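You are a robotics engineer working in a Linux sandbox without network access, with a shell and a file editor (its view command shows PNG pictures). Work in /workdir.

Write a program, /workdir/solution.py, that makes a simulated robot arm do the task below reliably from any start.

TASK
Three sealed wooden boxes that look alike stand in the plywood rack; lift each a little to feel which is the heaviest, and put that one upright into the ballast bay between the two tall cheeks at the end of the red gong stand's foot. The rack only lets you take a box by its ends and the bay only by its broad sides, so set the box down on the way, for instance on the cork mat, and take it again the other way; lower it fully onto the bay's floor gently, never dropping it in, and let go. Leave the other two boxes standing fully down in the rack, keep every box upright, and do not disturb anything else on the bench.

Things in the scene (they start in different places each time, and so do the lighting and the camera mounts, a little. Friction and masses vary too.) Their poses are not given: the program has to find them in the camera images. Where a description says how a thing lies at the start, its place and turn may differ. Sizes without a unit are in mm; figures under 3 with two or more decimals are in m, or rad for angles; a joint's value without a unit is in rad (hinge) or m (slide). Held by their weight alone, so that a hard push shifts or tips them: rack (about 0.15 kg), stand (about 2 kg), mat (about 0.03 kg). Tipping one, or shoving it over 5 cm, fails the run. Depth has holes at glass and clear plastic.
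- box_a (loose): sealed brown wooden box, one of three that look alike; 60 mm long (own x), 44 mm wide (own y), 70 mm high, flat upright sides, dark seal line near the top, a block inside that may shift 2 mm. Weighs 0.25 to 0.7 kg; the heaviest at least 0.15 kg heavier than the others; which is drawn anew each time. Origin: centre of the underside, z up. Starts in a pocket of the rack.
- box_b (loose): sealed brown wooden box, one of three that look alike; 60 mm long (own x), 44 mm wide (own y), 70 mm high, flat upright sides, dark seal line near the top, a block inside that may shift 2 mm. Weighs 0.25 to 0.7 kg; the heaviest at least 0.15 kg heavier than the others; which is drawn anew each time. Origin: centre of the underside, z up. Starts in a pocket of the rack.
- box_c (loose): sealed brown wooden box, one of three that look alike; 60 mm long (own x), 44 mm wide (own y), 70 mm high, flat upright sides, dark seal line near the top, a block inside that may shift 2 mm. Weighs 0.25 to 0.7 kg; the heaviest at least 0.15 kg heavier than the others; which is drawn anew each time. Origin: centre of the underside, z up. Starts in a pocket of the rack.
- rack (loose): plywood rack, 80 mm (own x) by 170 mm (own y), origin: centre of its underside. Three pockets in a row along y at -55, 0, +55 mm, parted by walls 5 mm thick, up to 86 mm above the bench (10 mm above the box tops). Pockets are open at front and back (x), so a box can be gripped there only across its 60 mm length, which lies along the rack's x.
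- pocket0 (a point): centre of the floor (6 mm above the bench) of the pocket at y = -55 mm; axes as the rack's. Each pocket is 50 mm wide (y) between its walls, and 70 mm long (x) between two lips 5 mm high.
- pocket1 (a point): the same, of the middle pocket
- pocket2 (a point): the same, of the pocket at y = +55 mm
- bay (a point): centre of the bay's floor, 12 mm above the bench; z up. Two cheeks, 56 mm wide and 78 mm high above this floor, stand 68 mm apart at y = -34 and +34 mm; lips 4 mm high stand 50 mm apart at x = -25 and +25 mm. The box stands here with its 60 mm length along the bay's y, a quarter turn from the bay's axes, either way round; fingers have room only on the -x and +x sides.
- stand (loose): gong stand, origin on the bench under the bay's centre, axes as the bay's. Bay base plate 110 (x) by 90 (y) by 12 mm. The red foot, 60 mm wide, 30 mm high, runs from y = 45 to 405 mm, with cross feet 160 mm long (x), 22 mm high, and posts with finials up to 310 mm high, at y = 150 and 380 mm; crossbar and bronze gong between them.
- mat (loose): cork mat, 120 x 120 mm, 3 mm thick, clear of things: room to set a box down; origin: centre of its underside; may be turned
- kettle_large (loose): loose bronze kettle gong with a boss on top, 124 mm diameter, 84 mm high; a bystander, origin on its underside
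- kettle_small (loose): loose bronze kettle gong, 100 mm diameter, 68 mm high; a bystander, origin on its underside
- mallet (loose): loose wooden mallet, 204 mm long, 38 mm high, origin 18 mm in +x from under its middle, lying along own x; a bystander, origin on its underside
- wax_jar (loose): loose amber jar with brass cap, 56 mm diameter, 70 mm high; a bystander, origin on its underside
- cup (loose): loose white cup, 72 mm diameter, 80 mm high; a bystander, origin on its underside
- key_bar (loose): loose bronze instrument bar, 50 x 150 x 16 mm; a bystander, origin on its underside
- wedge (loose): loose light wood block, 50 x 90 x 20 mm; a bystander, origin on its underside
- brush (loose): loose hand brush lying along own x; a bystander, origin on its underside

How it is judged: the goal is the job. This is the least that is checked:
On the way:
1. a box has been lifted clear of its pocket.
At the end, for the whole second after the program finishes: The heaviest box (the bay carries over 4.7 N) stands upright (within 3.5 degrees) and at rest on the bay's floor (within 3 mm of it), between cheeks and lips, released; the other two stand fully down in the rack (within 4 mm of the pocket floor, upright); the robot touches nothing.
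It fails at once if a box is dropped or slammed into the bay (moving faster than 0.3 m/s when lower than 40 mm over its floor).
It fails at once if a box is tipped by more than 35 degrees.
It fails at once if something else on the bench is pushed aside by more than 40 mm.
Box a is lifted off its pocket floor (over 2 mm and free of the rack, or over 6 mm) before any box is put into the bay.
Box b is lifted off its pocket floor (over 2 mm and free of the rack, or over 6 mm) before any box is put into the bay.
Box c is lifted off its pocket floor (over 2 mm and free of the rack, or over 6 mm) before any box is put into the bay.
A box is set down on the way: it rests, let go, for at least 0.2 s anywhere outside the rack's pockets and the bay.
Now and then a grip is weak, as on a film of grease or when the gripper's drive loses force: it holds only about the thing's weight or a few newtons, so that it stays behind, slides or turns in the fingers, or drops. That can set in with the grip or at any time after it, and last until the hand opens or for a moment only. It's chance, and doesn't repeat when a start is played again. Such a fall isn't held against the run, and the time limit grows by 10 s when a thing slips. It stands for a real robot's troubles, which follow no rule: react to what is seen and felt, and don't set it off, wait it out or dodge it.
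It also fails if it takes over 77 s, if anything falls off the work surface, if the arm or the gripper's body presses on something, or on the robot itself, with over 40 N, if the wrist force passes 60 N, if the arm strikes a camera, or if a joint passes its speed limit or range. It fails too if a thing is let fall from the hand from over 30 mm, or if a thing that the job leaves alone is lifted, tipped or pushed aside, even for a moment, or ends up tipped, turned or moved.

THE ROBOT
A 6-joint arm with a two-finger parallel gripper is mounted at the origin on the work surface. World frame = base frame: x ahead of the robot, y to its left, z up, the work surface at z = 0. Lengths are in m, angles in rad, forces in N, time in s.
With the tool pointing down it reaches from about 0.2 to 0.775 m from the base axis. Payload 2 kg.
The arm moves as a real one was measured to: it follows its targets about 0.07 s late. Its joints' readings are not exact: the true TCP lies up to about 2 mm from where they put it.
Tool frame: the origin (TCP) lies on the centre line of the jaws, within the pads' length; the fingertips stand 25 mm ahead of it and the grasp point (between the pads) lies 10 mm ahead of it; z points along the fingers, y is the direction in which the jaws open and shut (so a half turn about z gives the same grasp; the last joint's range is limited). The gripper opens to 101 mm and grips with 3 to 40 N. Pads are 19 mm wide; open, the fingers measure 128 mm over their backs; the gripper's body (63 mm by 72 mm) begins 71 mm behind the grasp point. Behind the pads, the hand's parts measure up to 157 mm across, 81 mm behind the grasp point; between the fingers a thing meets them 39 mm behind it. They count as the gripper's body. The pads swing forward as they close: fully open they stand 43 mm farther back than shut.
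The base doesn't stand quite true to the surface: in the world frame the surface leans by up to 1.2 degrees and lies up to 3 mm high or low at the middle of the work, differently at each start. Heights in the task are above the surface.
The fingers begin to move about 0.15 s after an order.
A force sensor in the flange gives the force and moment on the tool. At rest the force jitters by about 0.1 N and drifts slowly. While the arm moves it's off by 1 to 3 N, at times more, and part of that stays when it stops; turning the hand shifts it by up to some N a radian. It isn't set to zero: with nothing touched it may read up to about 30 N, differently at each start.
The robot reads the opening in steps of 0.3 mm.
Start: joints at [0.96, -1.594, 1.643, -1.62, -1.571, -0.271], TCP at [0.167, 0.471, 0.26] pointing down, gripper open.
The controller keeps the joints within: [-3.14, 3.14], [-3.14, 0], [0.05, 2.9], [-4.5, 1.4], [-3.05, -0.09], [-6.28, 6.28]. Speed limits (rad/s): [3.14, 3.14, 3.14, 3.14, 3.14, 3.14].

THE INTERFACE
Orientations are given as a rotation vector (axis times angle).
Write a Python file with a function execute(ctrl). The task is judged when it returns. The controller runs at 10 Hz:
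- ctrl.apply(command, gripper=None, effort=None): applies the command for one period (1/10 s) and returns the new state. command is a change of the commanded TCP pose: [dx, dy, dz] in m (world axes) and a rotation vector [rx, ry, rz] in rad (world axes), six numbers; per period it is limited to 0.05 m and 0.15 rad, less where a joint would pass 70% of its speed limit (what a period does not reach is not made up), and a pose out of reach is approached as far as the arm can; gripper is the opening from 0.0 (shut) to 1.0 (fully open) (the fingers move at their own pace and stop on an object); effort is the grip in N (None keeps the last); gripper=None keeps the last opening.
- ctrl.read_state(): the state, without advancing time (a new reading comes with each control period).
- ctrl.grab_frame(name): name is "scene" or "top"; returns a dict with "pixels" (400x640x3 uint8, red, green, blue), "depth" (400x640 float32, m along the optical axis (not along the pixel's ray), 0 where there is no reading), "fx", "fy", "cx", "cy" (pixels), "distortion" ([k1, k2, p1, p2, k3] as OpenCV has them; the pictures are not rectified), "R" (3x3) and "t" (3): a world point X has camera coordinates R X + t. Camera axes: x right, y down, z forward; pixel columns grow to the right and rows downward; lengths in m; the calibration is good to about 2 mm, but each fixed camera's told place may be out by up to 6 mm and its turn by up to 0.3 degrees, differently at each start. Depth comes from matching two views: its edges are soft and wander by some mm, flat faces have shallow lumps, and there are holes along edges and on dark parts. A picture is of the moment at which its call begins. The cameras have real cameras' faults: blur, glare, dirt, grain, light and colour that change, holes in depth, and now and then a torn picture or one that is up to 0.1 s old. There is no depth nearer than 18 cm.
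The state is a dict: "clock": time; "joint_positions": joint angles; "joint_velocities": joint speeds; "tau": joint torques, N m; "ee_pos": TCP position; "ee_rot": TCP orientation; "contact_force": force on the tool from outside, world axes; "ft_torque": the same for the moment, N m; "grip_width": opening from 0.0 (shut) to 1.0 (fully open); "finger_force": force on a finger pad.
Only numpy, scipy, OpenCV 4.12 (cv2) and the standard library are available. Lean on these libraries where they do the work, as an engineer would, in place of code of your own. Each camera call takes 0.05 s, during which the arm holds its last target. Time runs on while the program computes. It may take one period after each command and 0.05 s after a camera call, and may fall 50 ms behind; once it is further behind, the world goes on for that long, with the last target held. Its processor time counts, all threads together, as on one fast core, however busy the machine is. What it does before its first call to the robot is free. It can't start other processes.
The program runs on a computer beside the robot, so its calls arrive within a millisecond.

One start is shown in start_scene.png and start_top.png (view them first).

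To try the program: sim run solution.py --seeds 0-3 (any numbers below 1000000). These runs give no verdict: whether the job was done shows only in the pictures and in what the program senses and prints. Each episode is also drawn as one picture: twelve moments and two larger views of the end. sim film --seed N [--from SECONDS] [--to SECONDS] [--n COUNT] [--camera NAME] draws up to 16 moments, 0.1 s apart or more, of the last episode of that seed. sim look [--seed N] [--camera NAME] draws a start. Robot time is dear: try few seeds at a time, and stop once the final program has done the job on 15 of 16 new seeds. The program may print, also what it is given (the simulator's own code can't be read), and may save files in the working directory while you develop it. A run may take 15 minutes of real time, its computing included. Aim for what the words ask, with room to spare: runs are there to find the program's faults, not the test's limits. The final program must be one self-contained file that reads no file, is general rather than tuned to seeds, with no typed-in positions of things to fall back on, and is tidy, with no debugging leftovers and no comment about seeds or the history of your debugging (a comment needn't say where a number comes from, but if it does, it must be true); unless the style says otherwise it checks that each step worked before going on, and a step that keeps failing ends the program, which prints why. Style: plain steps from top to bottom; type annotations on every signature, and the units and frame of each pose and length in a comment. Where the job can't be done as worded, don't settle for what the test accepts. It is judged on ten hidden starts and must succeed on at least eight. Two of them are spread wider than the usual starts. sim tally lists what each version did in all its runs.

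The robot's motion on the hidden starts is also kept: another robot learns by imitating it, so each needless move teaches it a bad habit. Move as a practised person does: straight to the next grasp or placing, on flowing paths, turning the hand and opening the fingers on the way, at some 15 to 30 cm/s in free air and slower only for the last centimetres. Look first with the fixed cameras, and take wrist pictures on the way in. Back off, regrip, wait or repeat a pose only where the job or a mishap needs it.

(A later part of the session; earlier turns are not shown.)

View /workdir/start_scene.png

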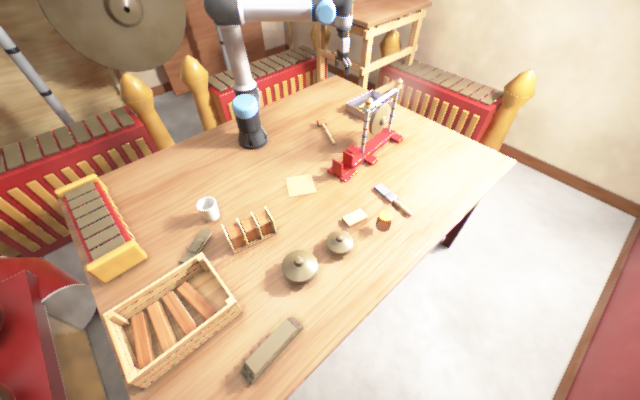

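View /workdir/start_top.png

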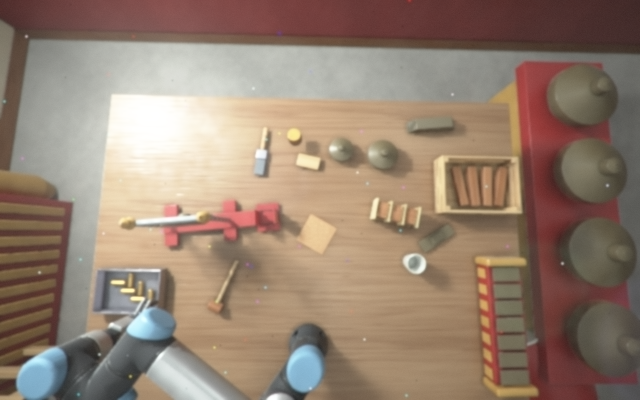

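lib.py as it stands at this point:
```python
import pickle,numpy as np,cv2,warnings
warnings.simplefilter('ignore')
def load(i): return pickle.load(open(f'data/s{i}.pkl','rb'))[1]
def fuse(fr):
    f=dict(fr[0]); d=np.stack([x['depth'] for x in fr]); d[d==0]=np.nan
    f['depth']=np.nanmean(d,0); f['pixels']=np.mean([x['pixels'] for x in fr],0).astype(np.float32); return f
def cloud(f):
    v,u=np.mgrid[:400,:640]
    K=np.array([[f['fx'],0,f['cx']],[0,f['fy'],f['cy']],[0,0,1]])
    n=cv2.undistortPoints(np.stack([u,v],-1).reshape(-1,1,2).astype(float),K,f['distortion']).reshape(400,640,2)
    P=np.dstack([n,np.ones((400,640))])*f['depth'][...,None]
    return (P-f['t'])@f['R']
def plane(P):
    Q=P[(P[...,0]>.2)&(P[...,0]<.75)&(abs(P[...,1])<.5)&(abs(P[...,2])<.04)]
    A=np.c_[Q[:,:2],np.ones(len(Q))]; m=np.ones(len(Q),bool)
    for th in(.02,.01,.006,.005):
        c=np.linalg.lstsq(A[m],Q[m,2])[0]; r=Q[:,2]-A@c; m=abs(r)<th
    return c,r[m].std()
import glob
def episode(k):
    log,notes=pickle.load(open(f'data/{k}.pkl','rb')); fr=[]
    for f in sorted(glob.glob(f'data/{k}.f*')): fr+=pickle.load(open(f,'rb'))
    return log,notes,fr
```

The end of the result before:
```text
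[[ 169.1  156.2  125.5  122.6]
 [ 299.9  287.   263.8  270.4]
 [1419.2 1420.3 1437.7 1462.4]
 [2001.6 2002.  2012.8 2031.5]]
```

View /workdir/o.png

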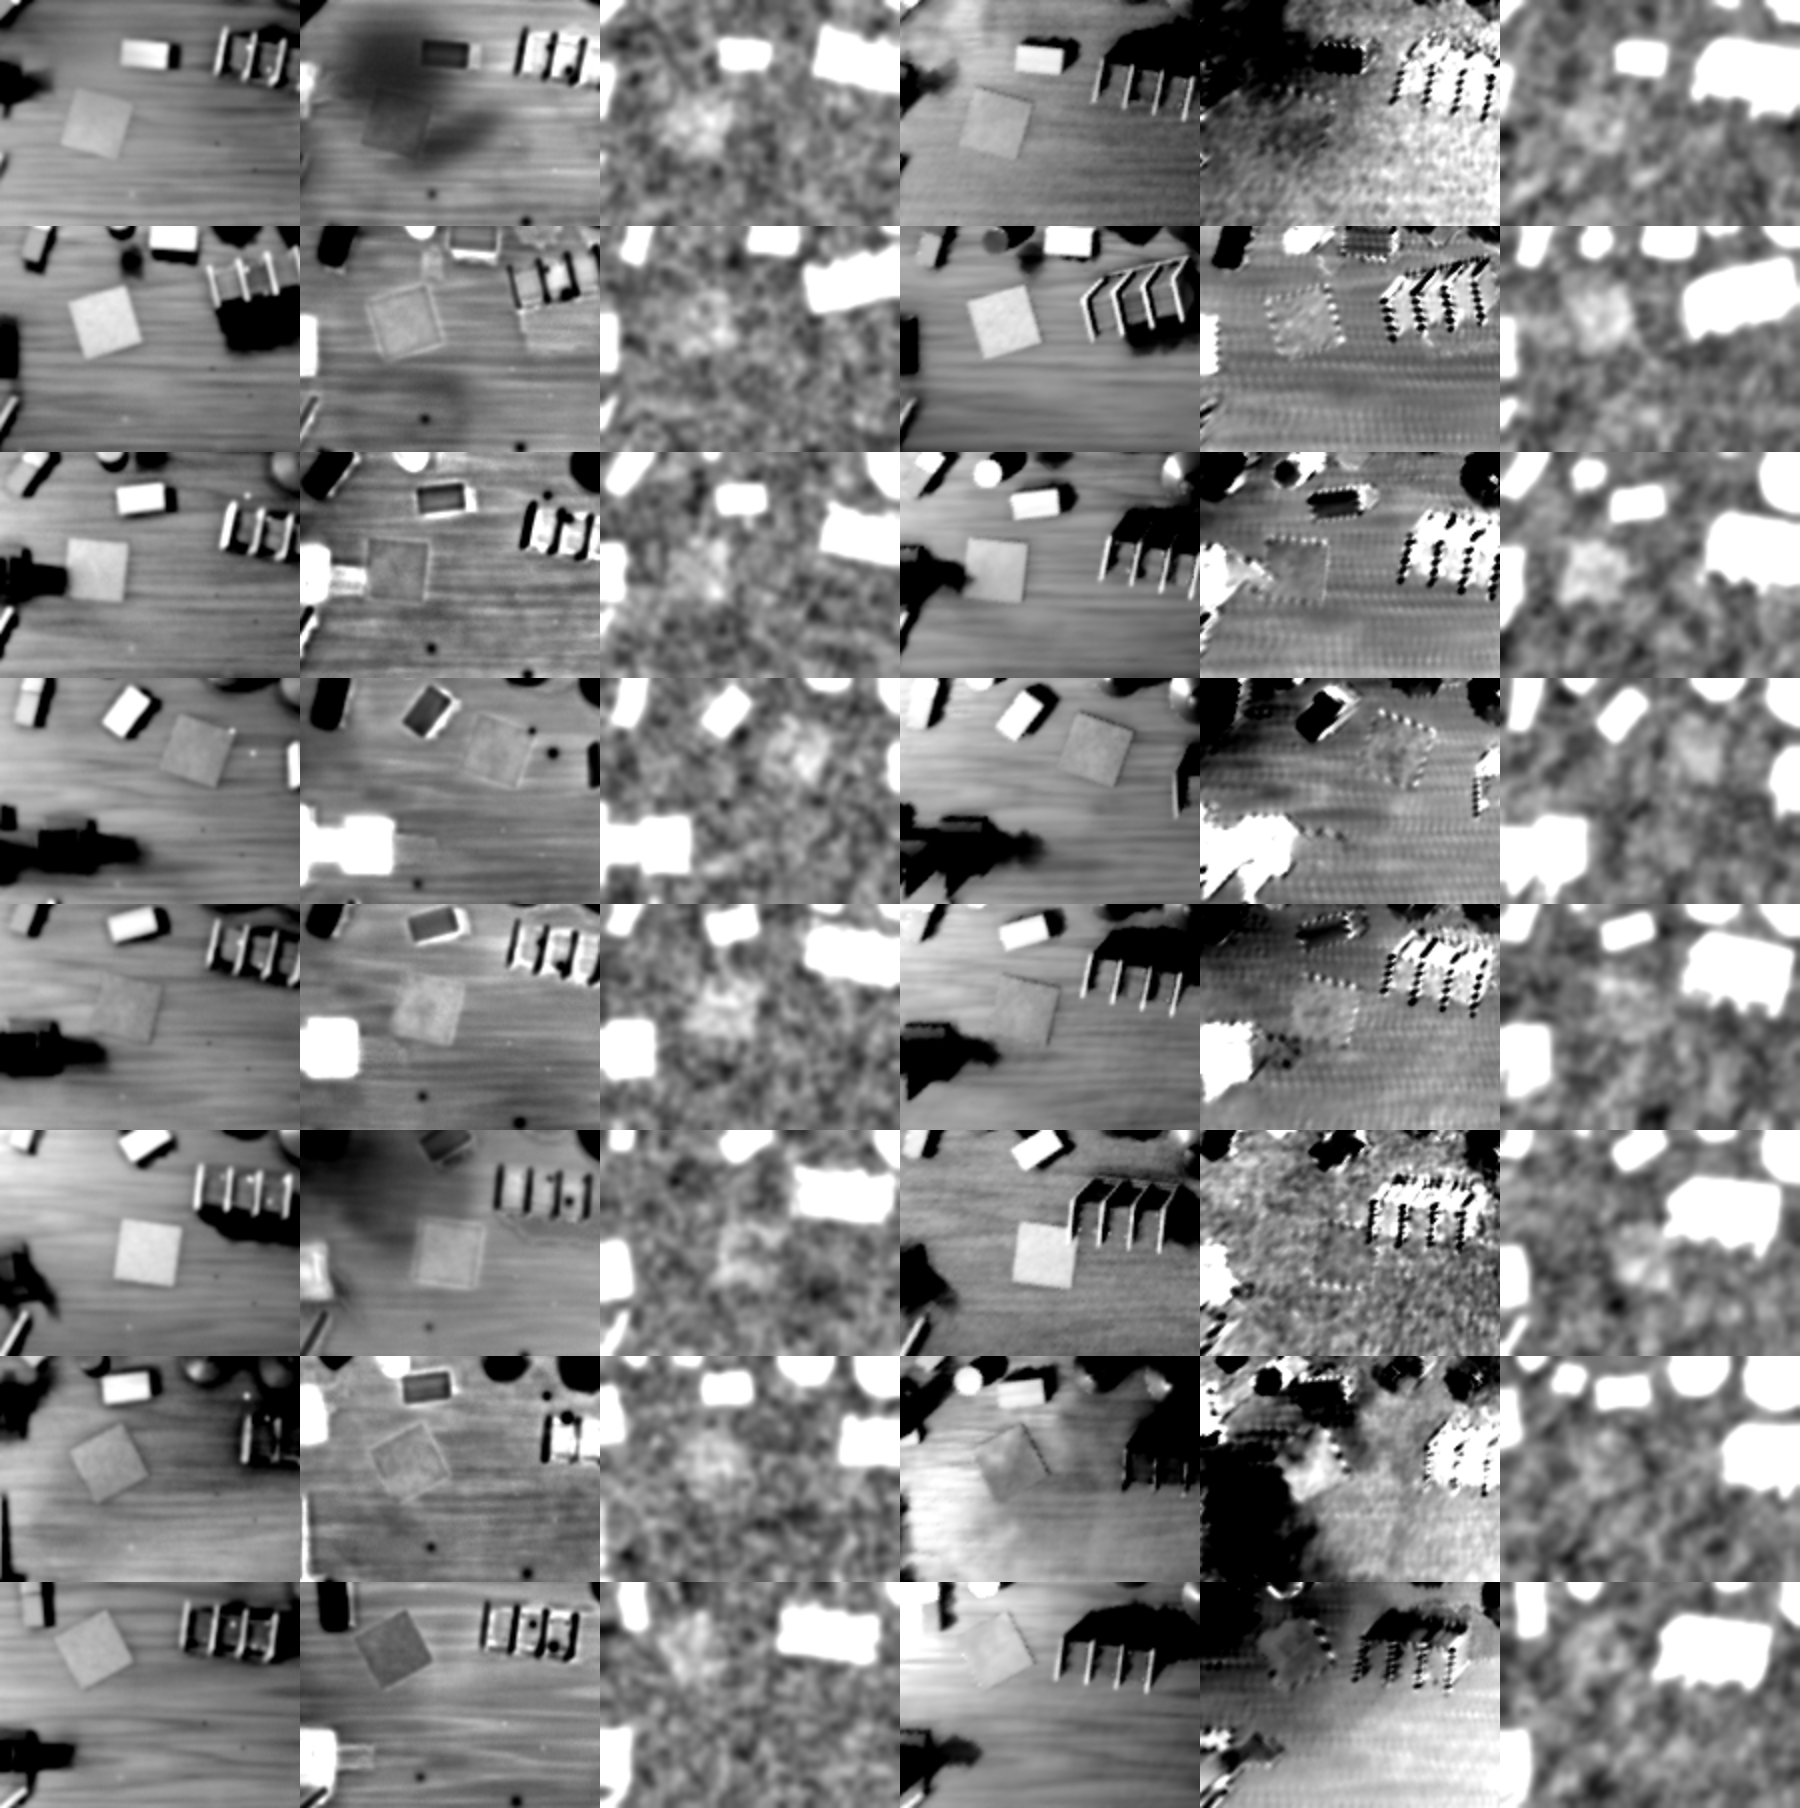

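```bash
cd /workdir; cat > solution.py <<'E'
"""Weigh three boxes in their rack and stand the heaviest in the gong stand's ballast bay.

Units are m, rad, N and s unless a comment says otherwise.
Frames: "world" is the robot's base frame. "bench" is the world frame tilted and raised
so that the work surface is z = 0. A pose is [x, y, z, yaw] in the bench frame: for a thing,
its origin and the heading of its own x; for the hand, the TCP and the heading of the jaws.
"""
from __future__ import annotations

from dataclasses import dataclass, replace
from typing import Any, Callable, Sequence

import cv2
import numpy as np
from scipy import ndimage
from scipy.optimize import least_squares
from scipy.spatial.transform import Rotation

Array = np.ndarray


class Stop(Exception):
    """The job cannot go on."""


class Mishap(Exception):
    """The box slipped or caught on something; the step can be tried again."""


# ---------------------------------------------------------------- shapes and settings

def blocks(*rows: Sequence[float]) -> Array:
    """Rows of (centre x, centre y, size x, size y, bottom, top) in mm -> (low, high) corners in m."""
    return np.array([[x - sx / 2, y - sy / 2, z0, x + sx / 2, y + sy / 2, z1]
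                     for x, y, sx, sy, z0, z1 in rows]) / 1000


# Shapes, each in the thing's own frame.
BOX = blocks((0, 0, 60, 44, 0, 70))
RACK = blocks((0, 0, 80, 170, 0, 7),
              *[(0, y, 80, 5, 0, 86) for y in (-82.5, -27.5, 27.5, 82.5)],
              *[(0, y, 60, 46, 6, 76) for y in (-55, 0, 55)])
STAND = blocks((0, 0, 110, 90, 0, 12), (0, -37, 56, 6, 0, 90), (0, 37, 56, 6, 0, 90),
               (0, 225, 60, 360, 0, 30), (0, 150, 160, 50, 0, 22), (0, 380, 160, 50, 0, 22))
GONG = blocks((0, 265, 24, 250, 0, 310))  # outline of the posts and crossbar, stand frame

# Sizes of the things, m.
BOX_LENGTH, BOX_WIDTH, BOX_HEIGHT = 0.060, 0.044, 0.070
POCKET_PITCH, POCKET_FLOOR = 0.055, 0.006
BAY_FLOOR, CHEEK_HEIGHT, LIP_HEIGHT = 0.012, 0.078, 0.004
POST_Y = 0.150                            # nearer gong post, stand frame
MAT_SIDE, MAT_THICKNESS = 0.120, 0.003

# The robot, m.
COLUMN_RADIUS, COLUMN_TOP = 0.058, 0.2285  # the base column as the depth cameras see it, world
FULL_OPENING = 0.101
SENSOR_TO_TCP = 0.208

# Handling.
GRIP_HEIGHT = 0.047      # m, TCP above the underside of a held box
HOP_HEIGHT = 0.108       # m, bench: TCP height at which open fingers clear the rack and the bay
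CARRY_HEIGHT = 0.165     # m, bench: TCP height at which a held box clears them
WEIGH_LIFT = 0.010       # m
FINGER_GAP = 0.011       # m, between each open pad and the box
TURN_OPENING = 0.092     # m, lets the fingers turn around a standing box
EFFORT = 22.0            # N
TOUCH_FORCE = 3.0        # N
CRASH_FORCE = 15.0       # N
PERIOD = 0.1             # s
SPEED, TOUCH_SPEED = 0.28, 0.008  # m/s
ACCELERATION = 0.7       # m/s^2
TURN_RADIUS = 0.2        # m of path that one radian of yaw counts as
TRIES = 4

# Maps of the bench: cell size and the centre of each cell, m, bench.
CELL = 0.005
GRID = np.stack(np.mgrid[0.1:0.95:CELL, -0.65:0.85:CELL], axis=-1)


def yaw_matrix(yaw: float) -> Array:
    """Rotation by yaw about z."""
    cos, sin = np.cos(yaw), np.sin(yaw)
    return np.array([[cos, -sin, 0], [sin, cos, 0], [0, 0, 1]])


def moved(pose: Array, x: float = 0.0, y: float = 0.0, z: float = 0.0, yaw: float = 0.0) -> Array:
    """The pose shifted (m) and turned (rad) in its own frame."""
    return pose + np.append(yaw_matrix(pose[3]) @ [x, y, z], yaw)


def at_height(pose: Array, z: float) -> Array:
    """The pose at another height (m, bench)."""
    return np.array([pose[0], pose[1], z, pose[3]])


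def nearest_half_turn(yaw: float, reference: float) -> float:
    """Of yaw and its half turns, the one nearest the reference (rad)."""
    return reference + (yaw - reference + np.pi / 2) % np.pi - np.pi / 2


def apart(a: Array, b: Array) -> float:
    """Horizontal distance (m) between two poses."""
    return float(np.linalg.norm(a[:2] - b[:2]))


# ---------------------------------------------------------------- seeing

@dataclass
class View:
    """A fixed camera with one averaged picture; bench frame once levelled, world before."""
    name: str
    matrix: Array       # intrinsics, pixels
    distortion: Array
    rotation: Array     # frame -> camera
    eye: Array          # m
    rays: Array         # per pixel, the offset from the eye for 1 m of depth
    depth: Array        # m, NaN in holes
    brightness: Array   # logarithmic

    def points(self) -> Array:
        """The point (m) that each pixel sees."""
        return self.eye + self.rays * self.depth[..., None]

    def project(self, points: Array) -> Array:
        """Pixel (column, row) of each point (m)."""
        pixels, _ = cv2.projectPoints(points.reshape(-1, 3), cv2.Rodrigues(self.rotation)[0],
                                      -self.rotation @ self.eye, self.matrix, self.distortion)
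        return pixels.reshape(*points.shape[:-1], 2).astype(np.float32)


@dataclass
class Scene:
    """What the first look found."""
    bench_origin: Array       # m, world
    bench_rotation: Rotation  # bench -> world
    side: View                # the oblique camera, which can see under the hand
    heights: Array            # m, bench, on GRID; NaN where unseen
    pockets: list[Array]      # poses of the pocket floors, the one nearest the bay first
    bay: Array                # pose of the bay's floor, from both cameras
    bay_in_side: Array        # the same from the oblique camera alone
    rest: Array               # pose of the spot on the mat for setting the box down


def mean_depth(frames: list[dict[str, Any]]) -> Array:
    """Mean depth (m) of the frames; NaN where most of them have a hole."""
    depths = np.stack([frame["depth"] for frame in frames])
    count = (depths > 0).sum(axis=0)
    return np.where(2 * count > len(frames), depths.sum(axis=0) / np.maximum(count, 1), np.nan)


def take_view(ctrl: Any, name: str) -> View:
    """Average several frames of one camera, placed in the world frame as it is told."""
    frames = [ctrl.grab_frame(name) for _ in range(6)]
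    frame = frames[0]
    matrix = np.array([[frame["fx"], 0, frame["cx"]], [0, frame["fy"], frame["cy"]], [0, 0, 1]])
    rows, columns = np.indices(frame["depth"].shape, dtype=np.float32)
    plane = cv2.undistortPoints(np.dstack([columns, rows]).reshape(-1, 1, 2), matrix, frame["distortion"])
    rays = np.dstack([plane.reshape(*rows.shape, 2), np.ones_like(rows)]) @ frame["R"]
    grey = np.mean([cv2.cvtColor(f["pixels"], cv2.COLOR_RGB2GRAY) for f in frames], axis=0, dtype=np.float32)
    return View(name, matrix, frame["distortion"], frame["R"], -frame["R"].T @ frame["t"],
                rays, mean_depth(frames), np.log(grey + 4))


def register_on_base(view: View, base_joint: float) -> View:
    """Correct the camera's told place so that the robot's base column stands at the origin."""
    points = view.points().reshape(-1, 3)  # world
    points = points[(np.hypot(points[:, 0], points[:, 1]) < 0.08) & (points[:, 2] < COLUMN_TOP + 0.03)]
    bearing = np.arctan2(points[:, 1], points[:, 0]) - base_joint
    wall = points[(points[:, 2] > 0.08) & (points[:, 2] < 0.2) & (bearing > -2.9) & (bearing < -0.1)]
    if len(wall) < 60:  # only the half of the column away from the shoulder is round
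        return view
    centre = least_squares(lambda c: np.linalg.norm(wall[:, :2] - c, axis=1) - COLUMN_RADIUS,
                           np.zeros(2), loss="cauchy", f_scale=0.002).x
    cap = points[(np.linalg.norm(points[:, :2] - centre, axis=1) < 0.035) & (points[:, 2] > 0.2), 2]
    too_high = np.median(cap) - COLUMN_TOP if len(cap) > 20 else 0.0
    return replace(view, eye=view.eye - np.append(centre, too_high))


def fit_bench(view: View) -> tuple[Array, Rotation]:
    """Origin (m, world) and rotation of the bench frame, from the surface in a world-frame view."""
    points = view.points()[::2, ::2].reshape(-1, 3)
    points = points[(abs(points - [0.475, 0, 0]) < [0.275, 0.5, 0.04]).all(axis=1)]
    if len(points) < 1000:
        raise Stop(f"the {view.name} camera does not see the bench")
    design = np.column_stack([points[:, :2], np.ones(len(points))])
    on_bench = np.ones(len(points), bool)
    for tolerance in (0.02, 0.01, 0.006, 0.005):
        plane = np.linalg.lstsq(design[on_bench], points[on_bench, 2], rcond=None)[0]
        on_bench = abs(points[:, 2] - design @ plane) < tolerance
    return np.array([0, 0, plane[2]]), Rotation.from_rotvec([plane[1], -plane[0], 0])


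def levelled(view: View, origin: Array, rotation: Rotation) -> View:
    """A world-frame view restated in the bench frame."""
    turn = rotation.as_matrix()
    return replace(view, rotation=view.rotation @ turn, eye=(view.eye - origin) @ turn, rays=view.rays @ turn)


def height_map(views: list[View]) -> Array:
    """Highest point (m, bench) in each cell of GRID, leaving out the arm overhead; NaN where unseen."""
    points = np.vstack([view.points().reshape(-1, 3) for view in views])
    points = points[(points[:, 2] > -0.02) & (points[:, 2] < 0.33)]
    cells = np.round((points[:, :2] - GRID[0, 0]) / CELL).astype(int)
    inside = ((cells >= 0) & (cells < GRID.shape[:2])).all(axis=1)
    heights = np.full(GRID.shape[:2], -np.inf)
    np.maximum.at(heights, tuple(cells[inside].T), points[inside, 2])
    return np.where(np.isinf(heights), np.nan, heights)


def corners(shape: Array) -> Array:
    """The eight corners (m, own frame) of a shape's bounding box."""
    bounds = np.stack([shape[:, :3].min(axis=0), shape[:, 3:].max(axis=0)], axis=1)
    return np.stack(np.meshgrid(*bounds), axis=-1).reshape(-1, 3)


def find_shape(heights: Array, shape: Array, yaws: Array, name: str) -> Array:
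    """Rough pose of a shape on the bench, by matching its heights against the map."""
    ceiling, border = 0.1, 0.015  # m: heights count up to here; bare bench expected around it
    seen = np.isfinite(heights).astype(np.float32)
    found = np.nan_to_num(np.minimum(heights, ceiling)).astype(np.float32)
    best_cost, best_pose = 0.7, None
    for yaw in yaws:
        turn = yaw_matrix(yaw)[:2, :2]
        extent = corners(shape)[:, :2] @ turn.T / CELL
        low, high = extent.min(axis=0).astype(int) - 4, extent.max(axis=0).astype(int) + 5
        own = (np.stack(np.mgrid[low[0]:high[0], low[1]:high[1]], axis=-1) * CELL @ turn)[..., None, :]
        outside = np.maximum(shape[:, :2] - own, own - shape[:, 3:5]).max(axis=-1)
        model = ((outside < CELL / 2) * np.minimum(shape[:, 5], ceiling)).max(axis=-1).astype(np.float32)
        window = (outside.min(axis=-1) < border).astype(np.float32)
        cost = 1 + (cv2.matchTemplate(found ** 2, window, cv2.TM_CCORR)
                    - 2 * cv2.matchTemplate(found, model, cv2.TM_CCORR)
                    - 0.3 * cv2.matchTemplate(1 - seen, model ** 2, cv2.TM_CCORR)) / (model ** 2).sum()
        cell = np.unravel_index(cost.argmin(), cost.shape)
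        if cost[cell] < best_cost:
            best_cost, best_pose = cost[cell], np.array([*(GRID[cell] - low * CELL), 0, yaw])
    if best_pose is None:
        raise Stop(f"the {name} is not to be seen")
    return best_pose


class Patch:
    """The part of a depth picture around a shape, for fitting the shape's pose to it."""
    FINE = 3  # rays per pixel, each way

    def __init__(self, view: View, shape: Array, pose: Array, margin: int, behind: Array | None = None) -> None:
        """margin is in pixels; behind is the depth (m) without the shape, by default the bare bench."""
        pixels = view.project(corners(shape) @ yaw_matrix(pose[3]).T + pose[:3]).astype(int)
        low, high = np.maximum(pixels.min(axis=0) - margin, 0), pixels.max(axis=0) + margin + 2
        window = np.s_[low[1]:high[1], low[0]:high[0]]
        rays = view.rays[window].astype(np.float32)
        ground = -view.eye[2] / rays[..., 2]
        if behind is not None:
            ground = np.where(np.isnan(behind[window]), ground, behind[window])
        self.eye, self.shape, self.depth = view.eye, shape, view.depth[window]
        self.ground = cv2.resize(ground.astype(np.float32), None, fx=self.FINE, fy=self.FINE)
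        self.rays = cv2.resize(rays, None, fx=self.FINE, fy=self.FINE).reshape(-1, 3).T.copy()

    def misfit(self, pose: Array, roll: float = 0.0) -> Array:
        """Drawn minus measured depth (m) with the shape at a pose and rolled (rad) about its own x."""
        turn = Rotation.from_euler("xz", [roll, pose[3]]).as_matrix().astype(np.float32)
        eye = (self.eye - pose[:3]) @ turn
        slowness = 1 / (turn.T @ self.rays + 1e-12)
        drawn = self.ground.ravel()
        for block in (self.shape - np.tile(eye, 2)).astype(np.float32):
            a, b = block[:3, None] * slowness, block[3:, None] * slowness
            enter, leave = np.minimum(a, b).max(axis=0), np.maximum(a, b).min(axis=0)
            drawn = np.where(enter < leave, np.minimum(drawn, enter), drawn)
        drawn = cv2.resize(drawn.reshape(self.ground.shape), self.depth.shape[::-1], interpolation=cv2.INTER_AREA)
        return (cv2.GaussianBlur(drawn, (0, 0), 0.7) - self.depth)[np.isfinite(self.depth)]

    def fit(self, guesses: Sequence[Array], free: Sequence[int]) -> Array:
        """Refine the best guess of [x, y, z, yaw, roll] (bench) in the entries listed as free."""
        noise = 0.008  # m
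        steps = np.diag([0.001] * 3 + [0.001 / abs(self.shape).max()] * 2)[list(free)]
        start = min(guesses, key=lambda q: np.log1p((self.misfit(q[:4], q[4]) / noise) ** 2).sum())

        def residual(change: Array) -> Array:
            q = start + change @ steps
            return self.misfit(q[:4], q[4]) / noise

        def jacobian(change: Array) -> Array:
            return np.column_stack([residual(change + e) - residual(change - e) for e in np.eye(len(free))]) / 2

        result = least_squares(residual, np.zeros(len(free)), jacobian, loss="cauchy",
                               x_scale=3, ftol=1e-3, max_nfev=10)
        return start + result.x @ steps


def refine_shape(view: View, shape: Array, rough: Array) -> Array:
    """Pose of a shape standing on the bench, as one camera sees it."""
    return Patch(view, shape, rough, margin=4).fit([np.append(rough, 0)], free=(0, 1, 3))[:4]


def distance_to_things(heights: Array, taller_than: float) -> Array:
    """Distance (m) from each cell to the nearest thing over the given height (m), or unseen ground."""
    things = ndimage.binary_opening(~(heights < taller_than), np.ones((2, 2)))
    return ndimage.distance_transform_edt(~things) * CELL


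def find_rest(views: list[View], heights: Array) -> Array:
    """Pose of a spot near the middle of the mat that leaves the hand room to turn."""
    ground = np.dstack([GRID, np.full(GRID.shape[:2], MAT_THICKNESS)])
    slopes = []
    for view in views:
        picture = cv2.remap(view.brightness, view.project(ground), None, cv2.INTER_LINEAR)
        slopes.append(np.stack(np.gradient(picture), axis=-1))
    offsets = np.stack(np.mgrid[-18:19, -18:19], axis=-1) * CELL
    outline = np.zeros(GRID.shape[:2])
    for yaw in np.radians(np.arange(0, 90, 5)):
        sides = []
        for heading in yaw + np.arange(4) * np.pi / 2:
            across, along = yaw_matrix(heading)[:2, :2].T
            edge = sum(np.tanh(abs(s @ across) / 0.02) - np.tanh(abs(s @ along) / 0.02) for s in slopes)
            line = np.maximum(1 - abs(offsets @ across - MAT_SIDE / 2) / CELL, 0)
            line *= abs(offsets @ along) < MAT_SIDE / 2
            sides.append(cv2.filter2D(edge.astype(np.float32), -1, line / line.sum()))
        outline = np.maximum(outline, np.mean(sides, axis=0) + np.min(sides, axis=0))
    reach = np.linalg.norm(GRID, axis=-1)
    usable = (distance_to_things(heights, 0.014) > 0.05) & (reach > 0.25) & (reach < 0.76)
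    if not usable.any():
        raise Stop("there is no room to set a box down")
    middle = GRID[usable][outline[usable].argmax()]
    off_middle = np.linalg.norm(GRID - middle, axis=-1)
    room = np.minimum(distance_to_things(heights, 0.045), 0.09) - 0.2 * off_middle
    near = off_middle < 0.018
    return np.array([*GRID[near][room[near].argmax()], MAT_THICKNESS, 0])


def survey(ctrl: Any) -> Scene:
    """Find the bench, the rack, the bay and the mat with both fixed cameras."""
    base_joint = ctrl.read_state()["joint_positions"][0]
    views = [register_on_base(take_view(ctrl, name), base_joint) for name in ("top", "scene")]
    benches = [fit_bench(view) for view in views]
    views = [levelled(view, *bench) for view, bench in zip(views, benches)]
    heights = height_map(views)

    rough = find_shape(heights, np.vstack([STAND, GONG]), np.radians(np.arange(-180, 180, 5)), "gong stand")
    bays = [moved(refine_shape(view, STAND, rough), z=BAY_FLOOR) for view in views]
    rough = find_shape(heights, RACK, np.radians(np.arange(-90, 90, 6)), "rack")
    racks = [refine_shape(view, RACK, rough) for view in views]
    if apart(*bays) > 0.02 or apart(*racks) > 0.02:
        raise Stop("the two cameras disagree on where the rack and the bay are")

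    bay, rack = np.mean(bays, axis=0), np.mean(racks, axis=0)
    pockets = sorted((moved(rack, y=i * POCKET_PITCH, z=POCKET_FLOOR) for i in (-1, 0, 1)),
                     key=lambda pocket: apart(pocket, bay))
    origins, rotations = zip(*benches)
    return Scene(np.mean(origins, axis=0), Rotation.concatenate(rotations).mean(), views[1],
                 heights, pockets, bay, bays[1], find_rest(views, heights))


def look(ctrl: Any, scene: Scene, frames: int) -> View:
    """Fresh depth from the oblique camera."""
    return replace(scene.side, depth=mean_depth([ctrl.grab_frame(scene.side.name) for _ in range(frames)]))


# ---------------------------------------------------------------- moving and feeling

def timed_path(waypoints: Sequence[Array], radii: Sequence[float], speed: float, end_speed: float) -> Array:
    """One hand pose per period along the waypoints, each corner rounded by its radius (m)."""
    scale = np.array([1, 1, 1, TURN_RADIUS])
    points = np.array(waypoints) * scale
    curve = [points[0]]
    for before, corner, after, radius in zip(points, points[1:], points[2:], radii):
        entry, leaving = (corner + (end - corner) * min(0.5, radius / (np.linalg.norm(end - corner) + 1e-9))
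                          for end in (before, after))
        curve += [(1 - s) ** 2 * entry + 2 * s * (1 - s) * corner + s ** 2 * leaving for s in np.linspace(0, 1, 60)]
    curve = np.array(curve + [points[-1]])
    distance = np.append(0, np.cumsum(np.linalg.norm(np.diff(curve, axis=0), axis=1)))
    if distance[-1] < 1e-5:
        return curve[-1:] / scale
    along, spacing = np.linspace(0, distance[-1], 8 + int(distance[-1] / 0.003), retstep=True)
    curve = np.column_stack([np.interp(along, distance, axis) for axis in curve.T])

    bend = np.linalg.norm(np.diff(curve[:, :3], 2, axis=0), axis=1) / spacing ** 2
    squared = np.concatenate([[0], np.minimum(speed ** 2, ACCELERATION / (bend + 1e-9)), [end_speed ** 2]])
    speeds = np.sqrt((squared + 2 * ACCELERATION * abs(along[:, None] - along)).min(axis=1))
    times = np.append(0, np.cumsum(2 * spacing / (speeds[1:] + speeds[:-1])))
    ticks = np.linspace(0, times[-1], int(np.ceil(times[-1] / PERIOD)) + 1)[1:]
    return np.column_stack([np.interp(ticks, times, axis) for axis in curve.T]) / scale


class Arm:
    """The hand, commanded and sensed in the bench frame."""
    DOWN = Rotation.from_matrix([[0, 1, 0], [1, 0, 0], [0, 0, -1]])  # tool -> bench at yaw 0

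    def __init__(self, ctrl: Any, scene: Scene) -> None:
        self.ctrl, self.origin, self.bench = ctrl, scene.bench_origin, scene.bench_rotation
        self.wrenches: list[Array] = []  # force (N) and moment (N m) of each period, bench axes
        self.opening = FULL_OPENING      # m, ordered
        self.held_width = 0.0            # m, of the box in the hand; 0 when the hand is open
        self.empty_force = 0.0           # N, upward reading of the empty hand at the last grip
        self.grip_offset = GRIP_HEIGHT   # m, TCP above the held box's underside
        state = ctrl.read_state()
        self.sense(state)
        self.sent = state["ee_pos"], Rotation.from_rotvec(state["ee_rot"])  # last target, world
        jaws = (self.bench.inv() * self.sent[1]).apply([0, 1, 0])
        self.pose = np.append(self.position, np.arctan2(jaws[1], jaws[0]))  # commanded
        self.lean = (self.sent[1] * self.orientation().inv()).as_rotvec()   # fades on the first move

    def orientation(self) -> Rotation:
        """World orientation of the tool, square to the bench at the commanded yaw."""
        return self.bench * Rotation.from_euler("z", self.pose[3]) * self.DOWN

    def sense(self, state: dict[str, Any]) -> None:
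        """Take in a controller state."""
        to_bench = self.bench.inv()
        self.position = to_bench.apply(state["ee_pos"] - self.origin)  # m, measured TCP
        self.wrenches.append(to_bench.apply([state["contact_force"], state["ft_torque"]]).ravel())
        self.width = state["grip_width"] * FULL_OPENING                # m, measured
        self.finger_force = state["finger_force"]                      # N

    def wrench(self, periods: int = 1) -> Array:
        """Mean force (N) and moment (N m) of the last periods, bench axes."""
        return np.mean(self.wrenches[-periods:], axis=0)

    def load(self, periods: int = 1) -> float:
        """Weight (N) hanging in the hand."""
        return self.empty_force - self.wrench(periods)[2]

    def side_force(self, free: Array) -> Array:
        """Horizontal push (N, bench) on the box since the wrench `free`, read from the quieter moment."""
        moment = (self.wrench() - free)[3:]
        return np.array([-moment[1], moment[0]]) / (SENSOR_TO_TCP + self.grip_offset)

    def contact_point(self, free: Array) -> Array:
        """Where the held box is pressed from below: m from the TCP, along and across the jaws."""
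        fx, fy, fz, mx, my, _ = self.wrench() - free
        lever = SENSOR_TO_TCP + self.grip_offset
        return np.array([-my - lever * fx, mx - lever * fy]) / fz @ yaw_matrix(self.pose[3])[:2, :2]

    def step(self, pose: Array) -> None:
        """Command a hand pose for one period."""
        self.pose, self.lean = pose, 0.85 * self.lean
        position = self.bench.apply(pose[:3]) + self.origin
        rotation = Rotation.from_rotvec(self.lean) * self.orientation()
        command = np.append(position - self.sent[0], (rotation * self.sent[1].inv()).as_rotvec())
        self.sent = position, rotation
        self.sense(self.ctrl.apply(command, gripper=self.opening / FULL_OPENING, effort=EFFORT))

    def wait(self, periods: int) -> None:
        """Hold the pose."""
        for _ in range(periods):
            self.step(self.pose)

    def travel(self, waypoints: Sequence[Array], radii: Sequence[float] = (), speed: float = SPEED,
               end_speed: float = 0.0, watch: Callable[[], None] | None = None) -> None:
        """Follow a rounded path of hand poses, calling `watch` every period."""
        free = self.wrench()
        for pose in timed_path([self.pose, *waypoints], radii, speed, end_speed):
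            self.step(pose)
            if watch:
                watch()
            elif not self.held_width and np.linalg.norm((self.wrench() - free)[:3]) > 2 * CRASH_FORCE:
                raise Stop("the open hand ran into something")

    def close(self, width: float) -> bool:
        """Close on a box of the given width (m); True if the fingers stopped on it."""
        self.opening, readings = 0.0, []
        for _ in range(12):
            before = self.width
            self.wait(1)
            if self.width > width + 0.012:
                readings.append(self.wrench()[2])
            elif abs(self.width - before) < 0.0005:
                break
        self.held_width, self.empty_force = width, np.mean(readings or [self.empty_force])
        return self.holds()

    def holds(self) -> bool:
        """Whether the box is between the pads."""
        return abs(self.width - self.held_width) < 0.005

    def release(self, opening: float, clear: float) -> None:
        """Open towards `opening` (m) and return once the jaws are `clear` (m) wide."""
        self.opening, self.held_width = opening, 0.0
        for _ in range(20):
            self.wait(1)
            if self.width >= clear:
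                return
        raise Stop("the fingers do not open")

    def lower(self, target: Array, overshoot: float, free: Array, crawl: float = TOUCH_SPEED) -> float | None:
        """Lower the held box, slowing to `crawl` (m/s) for the hand pose where it should land.

        Returns the TCP height (m, bench) at which it is borne, or None if it still hangs
        `overshoot` (m) below the target. `free` is the wrench with the box hanging.
        """
        target, pace = target.copy(), 0.0
        while self.pose[2] > target[2] - overshoot:
            left = self.pose[2] - target[2]
            pace = max(crawl, min(4 * (left - 0.003), 0.15, (pace or self.sink_speed()) + ACCELERATION * PERIOD))
            pose = self.pose + (target - self.pose) * min(1.0, 1.5 * pace * PERIOD / max(left, 1e-6))
            self.step(at_height(pose, self.pose[2] - pace * PERIOD))
            if self.wrench()[2] > free[2] + TOUCH_FORCE:
                self.step(moved(self.pose, z=0.6 * (pace - TOUCH_SPEED) * PERIOD))
                pace = TOUCH_SPEED
            if not self.holds():
                raise Mishap("the box fell out of the fingers")
            if self.wrench()[2] > free[2] + TOUCH_FORCE:
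                return self.position[2]
            push = self.side_force(free)
            if np.linalg.norm(push) > 2.0:  # give way to a wall that rubs
                target[:2] += 0.0005 * push / np.linalg.norm(push)
        return None

    def sink_speed(self) -> float:
        """Downward speed (m/s), from how far the hand trails its target."""
        return max(0.0, (self.position[2] - self.pose[2]) / 0.07)


# ---------------------------------------------------------------- the steps of the job

def hand_pose(box: Array, width: float, yaw_now: float) -> Array:
    """Hand pose that grips a box across its length or its width (m)."""
    jaws = box[3] + (0.0 if width == BOX_LENGTH else np.pi / 2)
    return np.array([box[0], box[1], box[2] + GRIP_HEIGHT, nearest_half_turn(jaws, yaw_now)])


def has_room(scene: Scene, box: Array, width: float) -> bool:
    """Whether there is room for the fingers to grip a box across this width (m)."""
    own = abs((GRID - box[:2]) @ yaw_matrix(hand_pose(box, width, 0.0)[3])[:2, :2])
    fingers = (abs(own[..., 0] - width / 2 - 0.022) < 0.012) & (own[..., 1] < 0.012)
    return bool((scene.heights[fingers] > box[2] + 0.03).sum() < 4)


def around_gong(scene: Scene, start: Array, goal: Array) -> list[Array]:
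    """A hand pose to pass through if the straight way runs too near the gong's post."""
    clearance = 0.16  # m
    post = moved(scene.bay, y=POST_Y)[:2]
    way = goal - start
    share = (post - start[:2]) @ way[:2] / (way[:2] @ way[:2])
    via = start + share * way
    aside = np.array([-way[1], way[0]]) / np.linalg.norm(way[:2])
    aside *= -np.sign(aside @ post)  # towards the robot
    missing = clearance - (via[:2] - post) @ aside
    if not (0 < share < 1 and 0 < missing < 2 * clearance):
        return []
    via[:2] += missing * aside
    return [via]


def take(arm: Arm, scene: Scene, box: Array, width: float) -> None:
    """Bring the open hand to a standing box and grip it across the given width (m)."""
    grasp = hand_pose(box, width, arm.pose[3])
    if apart(arm.pose, grasp) < 0.005:
        arm.travel([grasp])
    else:
        arm.opening = width + 2 * FINGER_GAP
        above = at_height(grasp, max(HOP_HEIGHT, box[2] + BOX_HEIGHT + 0.03))
        if arm.pose[2] < above[2]:
            arm.travel([at_height(arm.pose, above[2]), above, grasp], [0.027, 0.027])
        else:
            above[2] += 0.02
            via = around_gong(scene, arm.pose, above)
            arm.travel([*via, above, grasp], [0.12] * len(via) + [0.04])
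    if not arm.close(width):
        raise Mishap(f"the fingers closed to {arm.width * 1000:.0f} mm, not on the box")
    arm.grip_offset = arm.position[2] - box[2]


def let_go(arm: Arm) -> None:
    """Open the fingers a little from a box that stands."""
    arm.release(arm.held_width + 2 * FINGER_GAP, arm.held_width + FINGER_GAP)


def weigh(arm: Arm, scene: Scene, pocket: Array, keep_over: float) -> float:
    """Lift the box in a pocket and return its weight (N); put it back unless it is over `keep_over`."""
    for _ in range(TRIES):
        try:
            take(arm, scene, pocket, BOX_LENGTH)
            grasp = at_height(arm.pose, arm.position[2])
            arm.travel([moved(grasp, z=WEIGH_LIFT)], speed=0.035)
            arm.wait(4)
            weight = arm.load(3)
            if weight > keep_over and arm.holds():
                return weight
            landed = arm.lower(grasp, 0.002, arm.wrench(3), crawl=0.012)
            if landed is None or landed > grasp[2] + 0.003 or weight < 1.5:
                raise Mishap("the box did not hang freely")
            let_go(arm)
            return weight
        except Mishap as mishap:
            print(f"weighing again: {mishap}")
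            arm.release(BOX_LENGTH + 2 * FINGER_GAP, BOX_LENGTH + 1.5 * FINGER_GAP)
    raise Stop("a box could not be weighed")


def find_heaviest(arm: Arm, scene: Scene) -> tuple[Array, float]:
    """Pocket pose and weight (N) of the heaviest box, which stays in the hand if it came last."""
    margin = 0.8  # N, about half the least difference
    readings: list[list[float]] = []
    for i, pocket in enumerate(scene.pockets):
        keep_over = np.max(readings) + margin if i == len(scene.pockets) - 1 else np.inf
        readings.append([weigh(arm, scene, pocket, keep_over)])
    for _ in range(TRIES):
        weights = np.array([np.mean(r) for r in readings])
        second, first = np.argsort(weights)[-2:]
        print("weights in N:", np.round(weights, 2))
        if weights[first] - weights[second] > margin:
            return scene.pockets[first], weights[first]
        for i in sorted((first, second), key=lambda i: apart(scene.pockets[i], arm.pose)):
            readings[i].append(weigh(arm, scene, scene.pockets[i], np.inf))
    raise Stop("no box feels clearly the heaviest")


def carry(arm: Arm, weight: float, waypoints: list[Array], radii: list[float], end_speed: float = 0.0) -> None:
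    """Move the held box along a path, feeling all the way that it is still held."""
    empty = np.append(arm.wrench()[:2], arm.empty_force)  # N, bench
    weak_periods = 0

    def watch() -> None:
        nonlocal weak_periods
        weak = arm.load() < 0.4 * weight or arm.finger_force < 0.4 * EFFORT
        weak_periods = weak_periods + 1 if weak else 0
        if not arm.holds():
            raise Mishap("the box fell out of the fingers")
        if weak_periods >= 2:
            raise Mishap("the grip is weak")
        if np.linalg.norm(arm.wrench()[:3] - empty) > weight + CRASH_FORCE:
            raise Mishap("the box caught on something")

    arm.travel(waypoints, radii, end_speed=end_speed, watch=watch)


def see_held_box(arm: Arm, scene: Scene, frames: int) -> tuple[Array, float, float]:
    """The held box in the oblique camera: its pose, how far it slid down (m) and turned (rad)."""
    long, wide = 1000 * arm.held_width, 1000 * (BOX_LENGTH + BOX_WIDTH - arm.held_width)
    shape = blocks((0, 0, long, wide, 0, 70), *[(side * (long / 2 + 5), 0, 10, 18, 32, 75) for side in (-1, 1)])
    expected = np.append(arm.position - [0, 0, arm.grip_offset], arm.pose[3])
    patch = Patch(look(arm.ctrl, scene, frames), shape, moved(expected, z=-0.015), 6, scene.side.depth)
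    guesses = [np.append(moved(expected, z=-slide), 0) for slide in np.arange(0, 0.036, 0.005)]
    seen = patch.fit(guesses, free=(0, 1, 2, 4))
    slide = expected[2] - seen[2]
    return seen[:4], slide if slide > 0.004 else 0.0, abs(seen[4])


def set_on_mat(arm: Arm, scene: Scene, weight: float) -> Array:
    """Carry the held box to the mat, stand it there and open wide; returns its pose."""
    sight = scene.rest[:2] - scene.side.eye[:2]
    jaws = nearest_half_turn(np.arctan2(sight[1], sight[0]) + np.pi / 2, arm.pose[3])  # hides it least
    goal = np.append(scene.rest[:3] + [0, 0, arm.grip_offset], jaws)
    height = max(CARRY_HEIGHT, arm.pose[2])
    carry(arm, weight, [at_height(arm.pose, height), at_height(goal, height), moved(goal, z=0.055)],
          [0.03, 0.05], end_speed=0.1)
    _, slide, _ = see_held_box(arm, scene, frames=1)
    landed = arm.lower(moved(goal, z=slide), slide + 0.01, arm.wrench(3))
    if landed is None:
        raise Mishap("the box did not come down on the mat")
    turn = 0.0 if arm.held_width == BOX_LENGTH else np.pi / 2
    arm.release(TURN_OPENING, 0.075)
    return np.array([*arm.pose[:2], scene.rest[2], arm.pose[3] + turn])


def pass_cheeks(arm: Arm, rim: Array, free: Array) -> None:
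    """Lower the box past the cheeks' tops; `rim` is the hand pose at which it is level with them."""
    if arm.lower(rim, 0.003, free, crawl=0.012) is None:
        return
    side = np.sign(arm.contact_point(free)[1])
    for shift in (-0.004, -0.008, 0.004, 0.008):
        print("the box met a cheek; moving over")
        beside = at_height(moved(rim, y=side * shift), arm.position[2])
        arm.travel([moved(arm.pose, z=0.003), moved(beside, z=0.003)], [0.001], speed=0.02)
        if arm.lower(beside, 0.003, free) is None:
            return
    raise Mishap("the box does not go between the cheeks")


def slide_to_lip(arm: Arm, goal: Array, free: Array) -> bool:
    """Slide the box level to a hand pose; if a lip stops it, draw back a little and return True."""
    way = goal - arm.pose
    length = np.linalg.norm(way[:2])
    for pose in np.linspace(arm.pose, goal, int(length / 0.001) + 2)[1:]:
        arm.step(pose)
        if arm.side_force(free) @ way[:2] / length < -1.4:
            arm.step(arm.pose - 0.002 * way / length)
            return True
    return False


def seat(arm: Arm, floor: Array, doubt: float, free: Array) -> None:
    """Lower the box onto the bay's floor, between the lips.

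    `floor` is the hand pose for that; the box may hang up to `doubt` (m) lower than it assumes.
    """
    landed = arm.lower(moved(floor, z=doubt), doubt + 0.008, free)
    if landed is None or landed > floor[2] + doubt + 0.012:
        raise Mishap("the box did not come down on the bay's floor")
    if landed < floor[2] + LIP_HEIGHT / 4:
        return
    print(f"the box landed {(landed - floor[2]) * 1000:.1f} mm high; feeling for the lips")
    side, first = np.sign(arm.contact_point(free)[0]), at_height(arm.pose, landed)
    for shift in (-0.0035, -0.007, 0.0035, 0.007):
        arm.step(at_height(arm.pose, landed + 0.0013))
        between_lips = slide_to_lip(arm, moved(first, x=side * shift, z=0.0013), free)
        again = arm.lower(at_height(arm.pose, landed), 2 * LIP_HEIGHT, free)
        if again is not None and (between_lips or again < landed - LIP_HEIGHT / 2):
            return
    raise Mishap("the box does not go between the lips")


def put_in_bay(arm: Arm, scene: Scene, box: Array, weight: float) -> None:
    """Stand the box, held by its broad sides, on the bay's floor; `box` is where it was taken."""
    floor = np.append(scene.bay[:3] + [0, 0, arm.grip_offset], nearest_half_turn(scene.bay[3], arm.pose[3]))
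    if apart(box, scene.bay) < 0.01:  # it slipped into the bay, perhaps onto a lip
        taken = at_height(arm.pose, arm.position[2])
        arm.travel([moved(taken, z=WEIGH_LIFT)], speed=0.035)
        arm.wait(2)
        seat(arm, moved(taken, z=-LIP_HEIGHT), LIP_HEIGHT, arm.wrench(2))
        return
    height = max(CARRY_HEIGHT, arm.pose[2] + WEIGH_LIFT)
    carry(arm, weight, [at_height(arm.pose, height), at_height(floor, height)], [0.06])
    arm.wait(1)
    seen, slide, turn = see_held_box(arm, scene, frames=3)
    sighted = arm.position[:2] + scene.bay_in_side[:2] - seen[:2]  # where the hand should be by this look
    if slide > 0.015 or turn > np.radians(8) or apart(sighted, floor) > 0.012:
        raise Mishap("the box has shifted in the fingers")
    floor[:2] = (floor[:2] + sighted) / 2
    free = arm.wrench(2)
    pass_cheeks(arm, moved(floor, z=CHEEK_HEIGHT + slide), free)
    seat(arm, at_height(arm.pose, floor[2]), slide, free)


def leave_box(arm: Arm, scene: Scene) -> None:
    """Let go, lift the hand clear and see that the box stands in the bay."""
    let_go(arm)
    arm.travel([at_height(arm.pose, HOP_HEIGHT + 0.02)])
    expected = moved(scene.bay_in_side, yaw=np.pi / 2)
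    top = look(arm.ctrl, scene, frames=2).points()
    on_top = (abs((top - expected[:3]) @ yaw_matrix(expected[3]) - [0, 0, BOX_HEIGHT]) < [0.022, 0.016, 0.01])
    if on_top.all(axis=-1).sum() < 8:
        raise Mishap("the box is not seen standing in the bay")


def find_fallen_box(arm: Arm, scene: Scene, pocket: Array) -> Array:
    """Lift the hand out of the way and find the pose of the box that came from this pocket."""
    arm.travel([at_height(arm.pose, max(0.21, arm.pose[2]))])
    view = look(arm.ctrl, scene, frames=5)
    points = view.points()
    in_pocket = abs((points - pocket[:3]) @ yaw_matrix(pocket[3]) - [0, 0, BOX_HEIGHT]) < [0.024, 0.016, 0.009]
    if in_pocket.all(axis=-1).sum() > 20:
        return pocket
    new = (view.depth < scene.side.depth - 0.015) & (abs(points - [*arm.pose[:2], 0.09]) < [0.25, 0.25, 0.08]).all(-1)
    labels, count = ndimage.label(ndimage.binary_opening(new, np.ones((3, 3))))
    if not count:
        raise Stop("the box is nowhere to be seen")
    blob = points[labels == 1 + np.bincount(labels.ravel())[1:].argmax()]
    top = blob[blob[:, 2] > np.percentile(blob[:, 2], 90) - 0.008].mean(axis=0)
    rough = np.append(top - [0, 0, BOX_HEIGHT], 0)
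    if apart(rough, scene.bay) < 0.012 and abs(rough[2] - BAY_FLOOR) < 0.008:
        return moved(scene.bay, yaw=np.pi / 2)
    guesses = [np.append(moved(rough, yaw=yaw), 0) for yaw in np.radians(np.arange(0, 180, 10))]
    box = Patch(view, BOX, rough, 6, scene.side.depth).fit(guesses, free=(0, 1, 2, 3))[:4]
    if box[2] < -0.006:
        raise Stop("the box has fallen over")
    if not (has_room(scene, box, BOX_WIDTH) or has_room(scene, box, BOX_LENGTH)):
        raise Stop("the box has fallen where the fingers have no room")
    return box


def recover(arm: Arm, scene: Scene, box: Array, pocket: Array, weight: float) -> Array:
    """After a mishap with the box that stood at `box`, get it standing and the hand open; returns its pose."""
    arm.wait(2)
    in_hand = arm.held_width > 0 and arm.holds()
    where_taken = in_hand and apart(arm.pose, box) < 0.003
    if in_hand and arm.load(2) > 0.5 * weight and not where_taken:
        return set_on_mat(arm, scene, weight)
    if where_taken and arm.load(2) > 0.5 * weight:
        stood = box[2] + arm.grip_offset
        lowest = min(arm.pose[2] - stood, 0.03)  # m that it may have slid down
        arm.lower(at_height(arm.pose, stood + lowest), lowest + 0.003, arm.wrench(2), crawl=0.018)
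    arm.release(TURN_OPENING, 0.075)
    return box if where_taken else find_fallen_box(arm, scene, pocket)


def move_to_bay(arm: Arm, scene: Scene, pocket: Array, weight: float) -> None:
    """Take the box from its pocket to the bay by way of the mat, picking up again after a mishap."""
    box, troubled = pocket, False
    for _ in range(TRIES + 1):
        try:
            if troubled:
                box = recover(arm, scene, box, pocket, weight)
            if box is pocket or not has_room(scene, box, BOX_WIDTH):
                if not arm.held_width:
                    take(arm, scene, box, BOX_LENGTH)
                box = set_on_mat(arm, scene, weight)
            take(arm, scene, box, BOX_WIDTH)
            put_in_bay(arm, scene, box, weight)
            leave_box(arm, scene)
            return
        except Mishap as mishap:
            print(f"mishap: {mishap}")
            troubled = True
    raise Stop("the box could not be brought into the bay")


def execute(ctrl: Any) -> None:
    """Do the job, or print why it had to end."""
    try:
        scene = survey(ctrl)
        arm = Arm(ctrl, scene)
        pocket, weight = find_heaviest(arm, scene)
        move_to_bay(arm, scene, pocket, weight)
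        print("done: the heaviest box stands in the bay")
    except Stop as reason:
        print(f"stopped: {reason}")
E
cat > t4.py <<'E'
import sys,time,pickle,glob
from lib import *
import solution as S
np.set_printoptions(precision=1,suppress=True,linewidth=200)
class C:
    def __init__(s,F): s.F=F; s.k=0
    def read_state(s): return {'joint_positions':[.96]}
    def grab_frame(s,n): s.k+=1; return s.F[n][s.k%len(s.F[n])]
ims=[]
def frames(k):
    if k.isdigit(): return load(int(k))
    fr=episode(k)[2][:12]; return {n:[f[2] for f in fr if f[0]==n] for n in('top','scene')}
for k in sys.argv[1:]:
    F=frames(k); t=time.process_time(); sc=S.survey(C(F)); sc_=[1e3,1e3,1e3,57.3]
    print(k,round(time.process_time()-t,2),sc.pockets[1]*sc_,sc.bay*sc_,sc.rest*sc_,[S.has_room(sc,p,w) for p in sc.pockets+[S.moved(sc.bay,yaw=1.57),sc.rest] for w in(.06,.044)],S.around_gong(sc,np.array([.167,.471,.26,0]),sc.pockets[0]))
    im=np.ascontiguousarray(F['scene'][0]['pixels'][...,::-1])
    for p in sc.pockets+[sc.bay,sc.rest]: cv2.drawMarker(im,tuple(sc.side.project(p[:3]).astype(int).tolist()),(255,0,0),0,7)
    ims.append(im[110:290,200:460])
while len(ims)%4: ims.append(ims[0]*0)
cv2.imwrite('o.png',cv2.resize(np.vstack([np.hstack(ims[i:i+4]) for i in range(0,len(ims),4)]),None,fx=1.6,fy=1.6))
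E
python t4.py 0 1 2 3 4 5 6 7
```

View /workdir/o.png

```text
0 7.38 [ 625.4 -219.4    6.   -11. ] [578.2 325.   12.  -11.3] [505. 110.   3.   0.] [True, False, True, False, True, False, False, True, True, True] []
1 4.82 [ 636.2 -202.5    6.    12.8] [516.7 311.4  12.    1. ] [560.  90.   3.   0.] [True, False, True, False, True, False, False, True, True, True] []
2 3.68 [ 580.9 -231.9    6.   -11.5] [511.1 297.1  12.   -0.7] [515. 110.   3.   0.] [True, False, True, False, True, False, False, True, True, True] []
3 3.68 [ 577.8 -362.2    6.     2.2] [420.3 168.9  12.   -0.4] [610. -90.   3.   0.] [True, False, True, False, True, False, False, True, True, True] [array([0.3, 0.2, 0.2, 0. ])]
4 4.03 [ 644.1 -200.     6.   -12.4] [463.3 240.9  12.    0. ] [545.  50.   3.   0.] [False, False, False, False, True, False, False, True, True, True] []
5 5.75 [ 614.7 -173.6    6.    -6.8] [467.  288.6  12.    8.9] [505.  10.   3.   0.] [True, False, True, False, True, False, False, True, True, True] []
6 4.77 [ 576.4 -269.2    6.    -2.7] [631.6 303.5  12.    8.6] [540.  85.   3.   0.] [True, False, True, False, True, False, False, True, True, True] []
7 4.68 [ 640.4 -151.9    6.    -7.9] [403.9 285.3  12.   -0.7] [620. 115.   3.   0.] [True, False, False, False, True, False, False, True, True, True] [array([ 0.3,  0.3,  0.2, -0. ])]
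```

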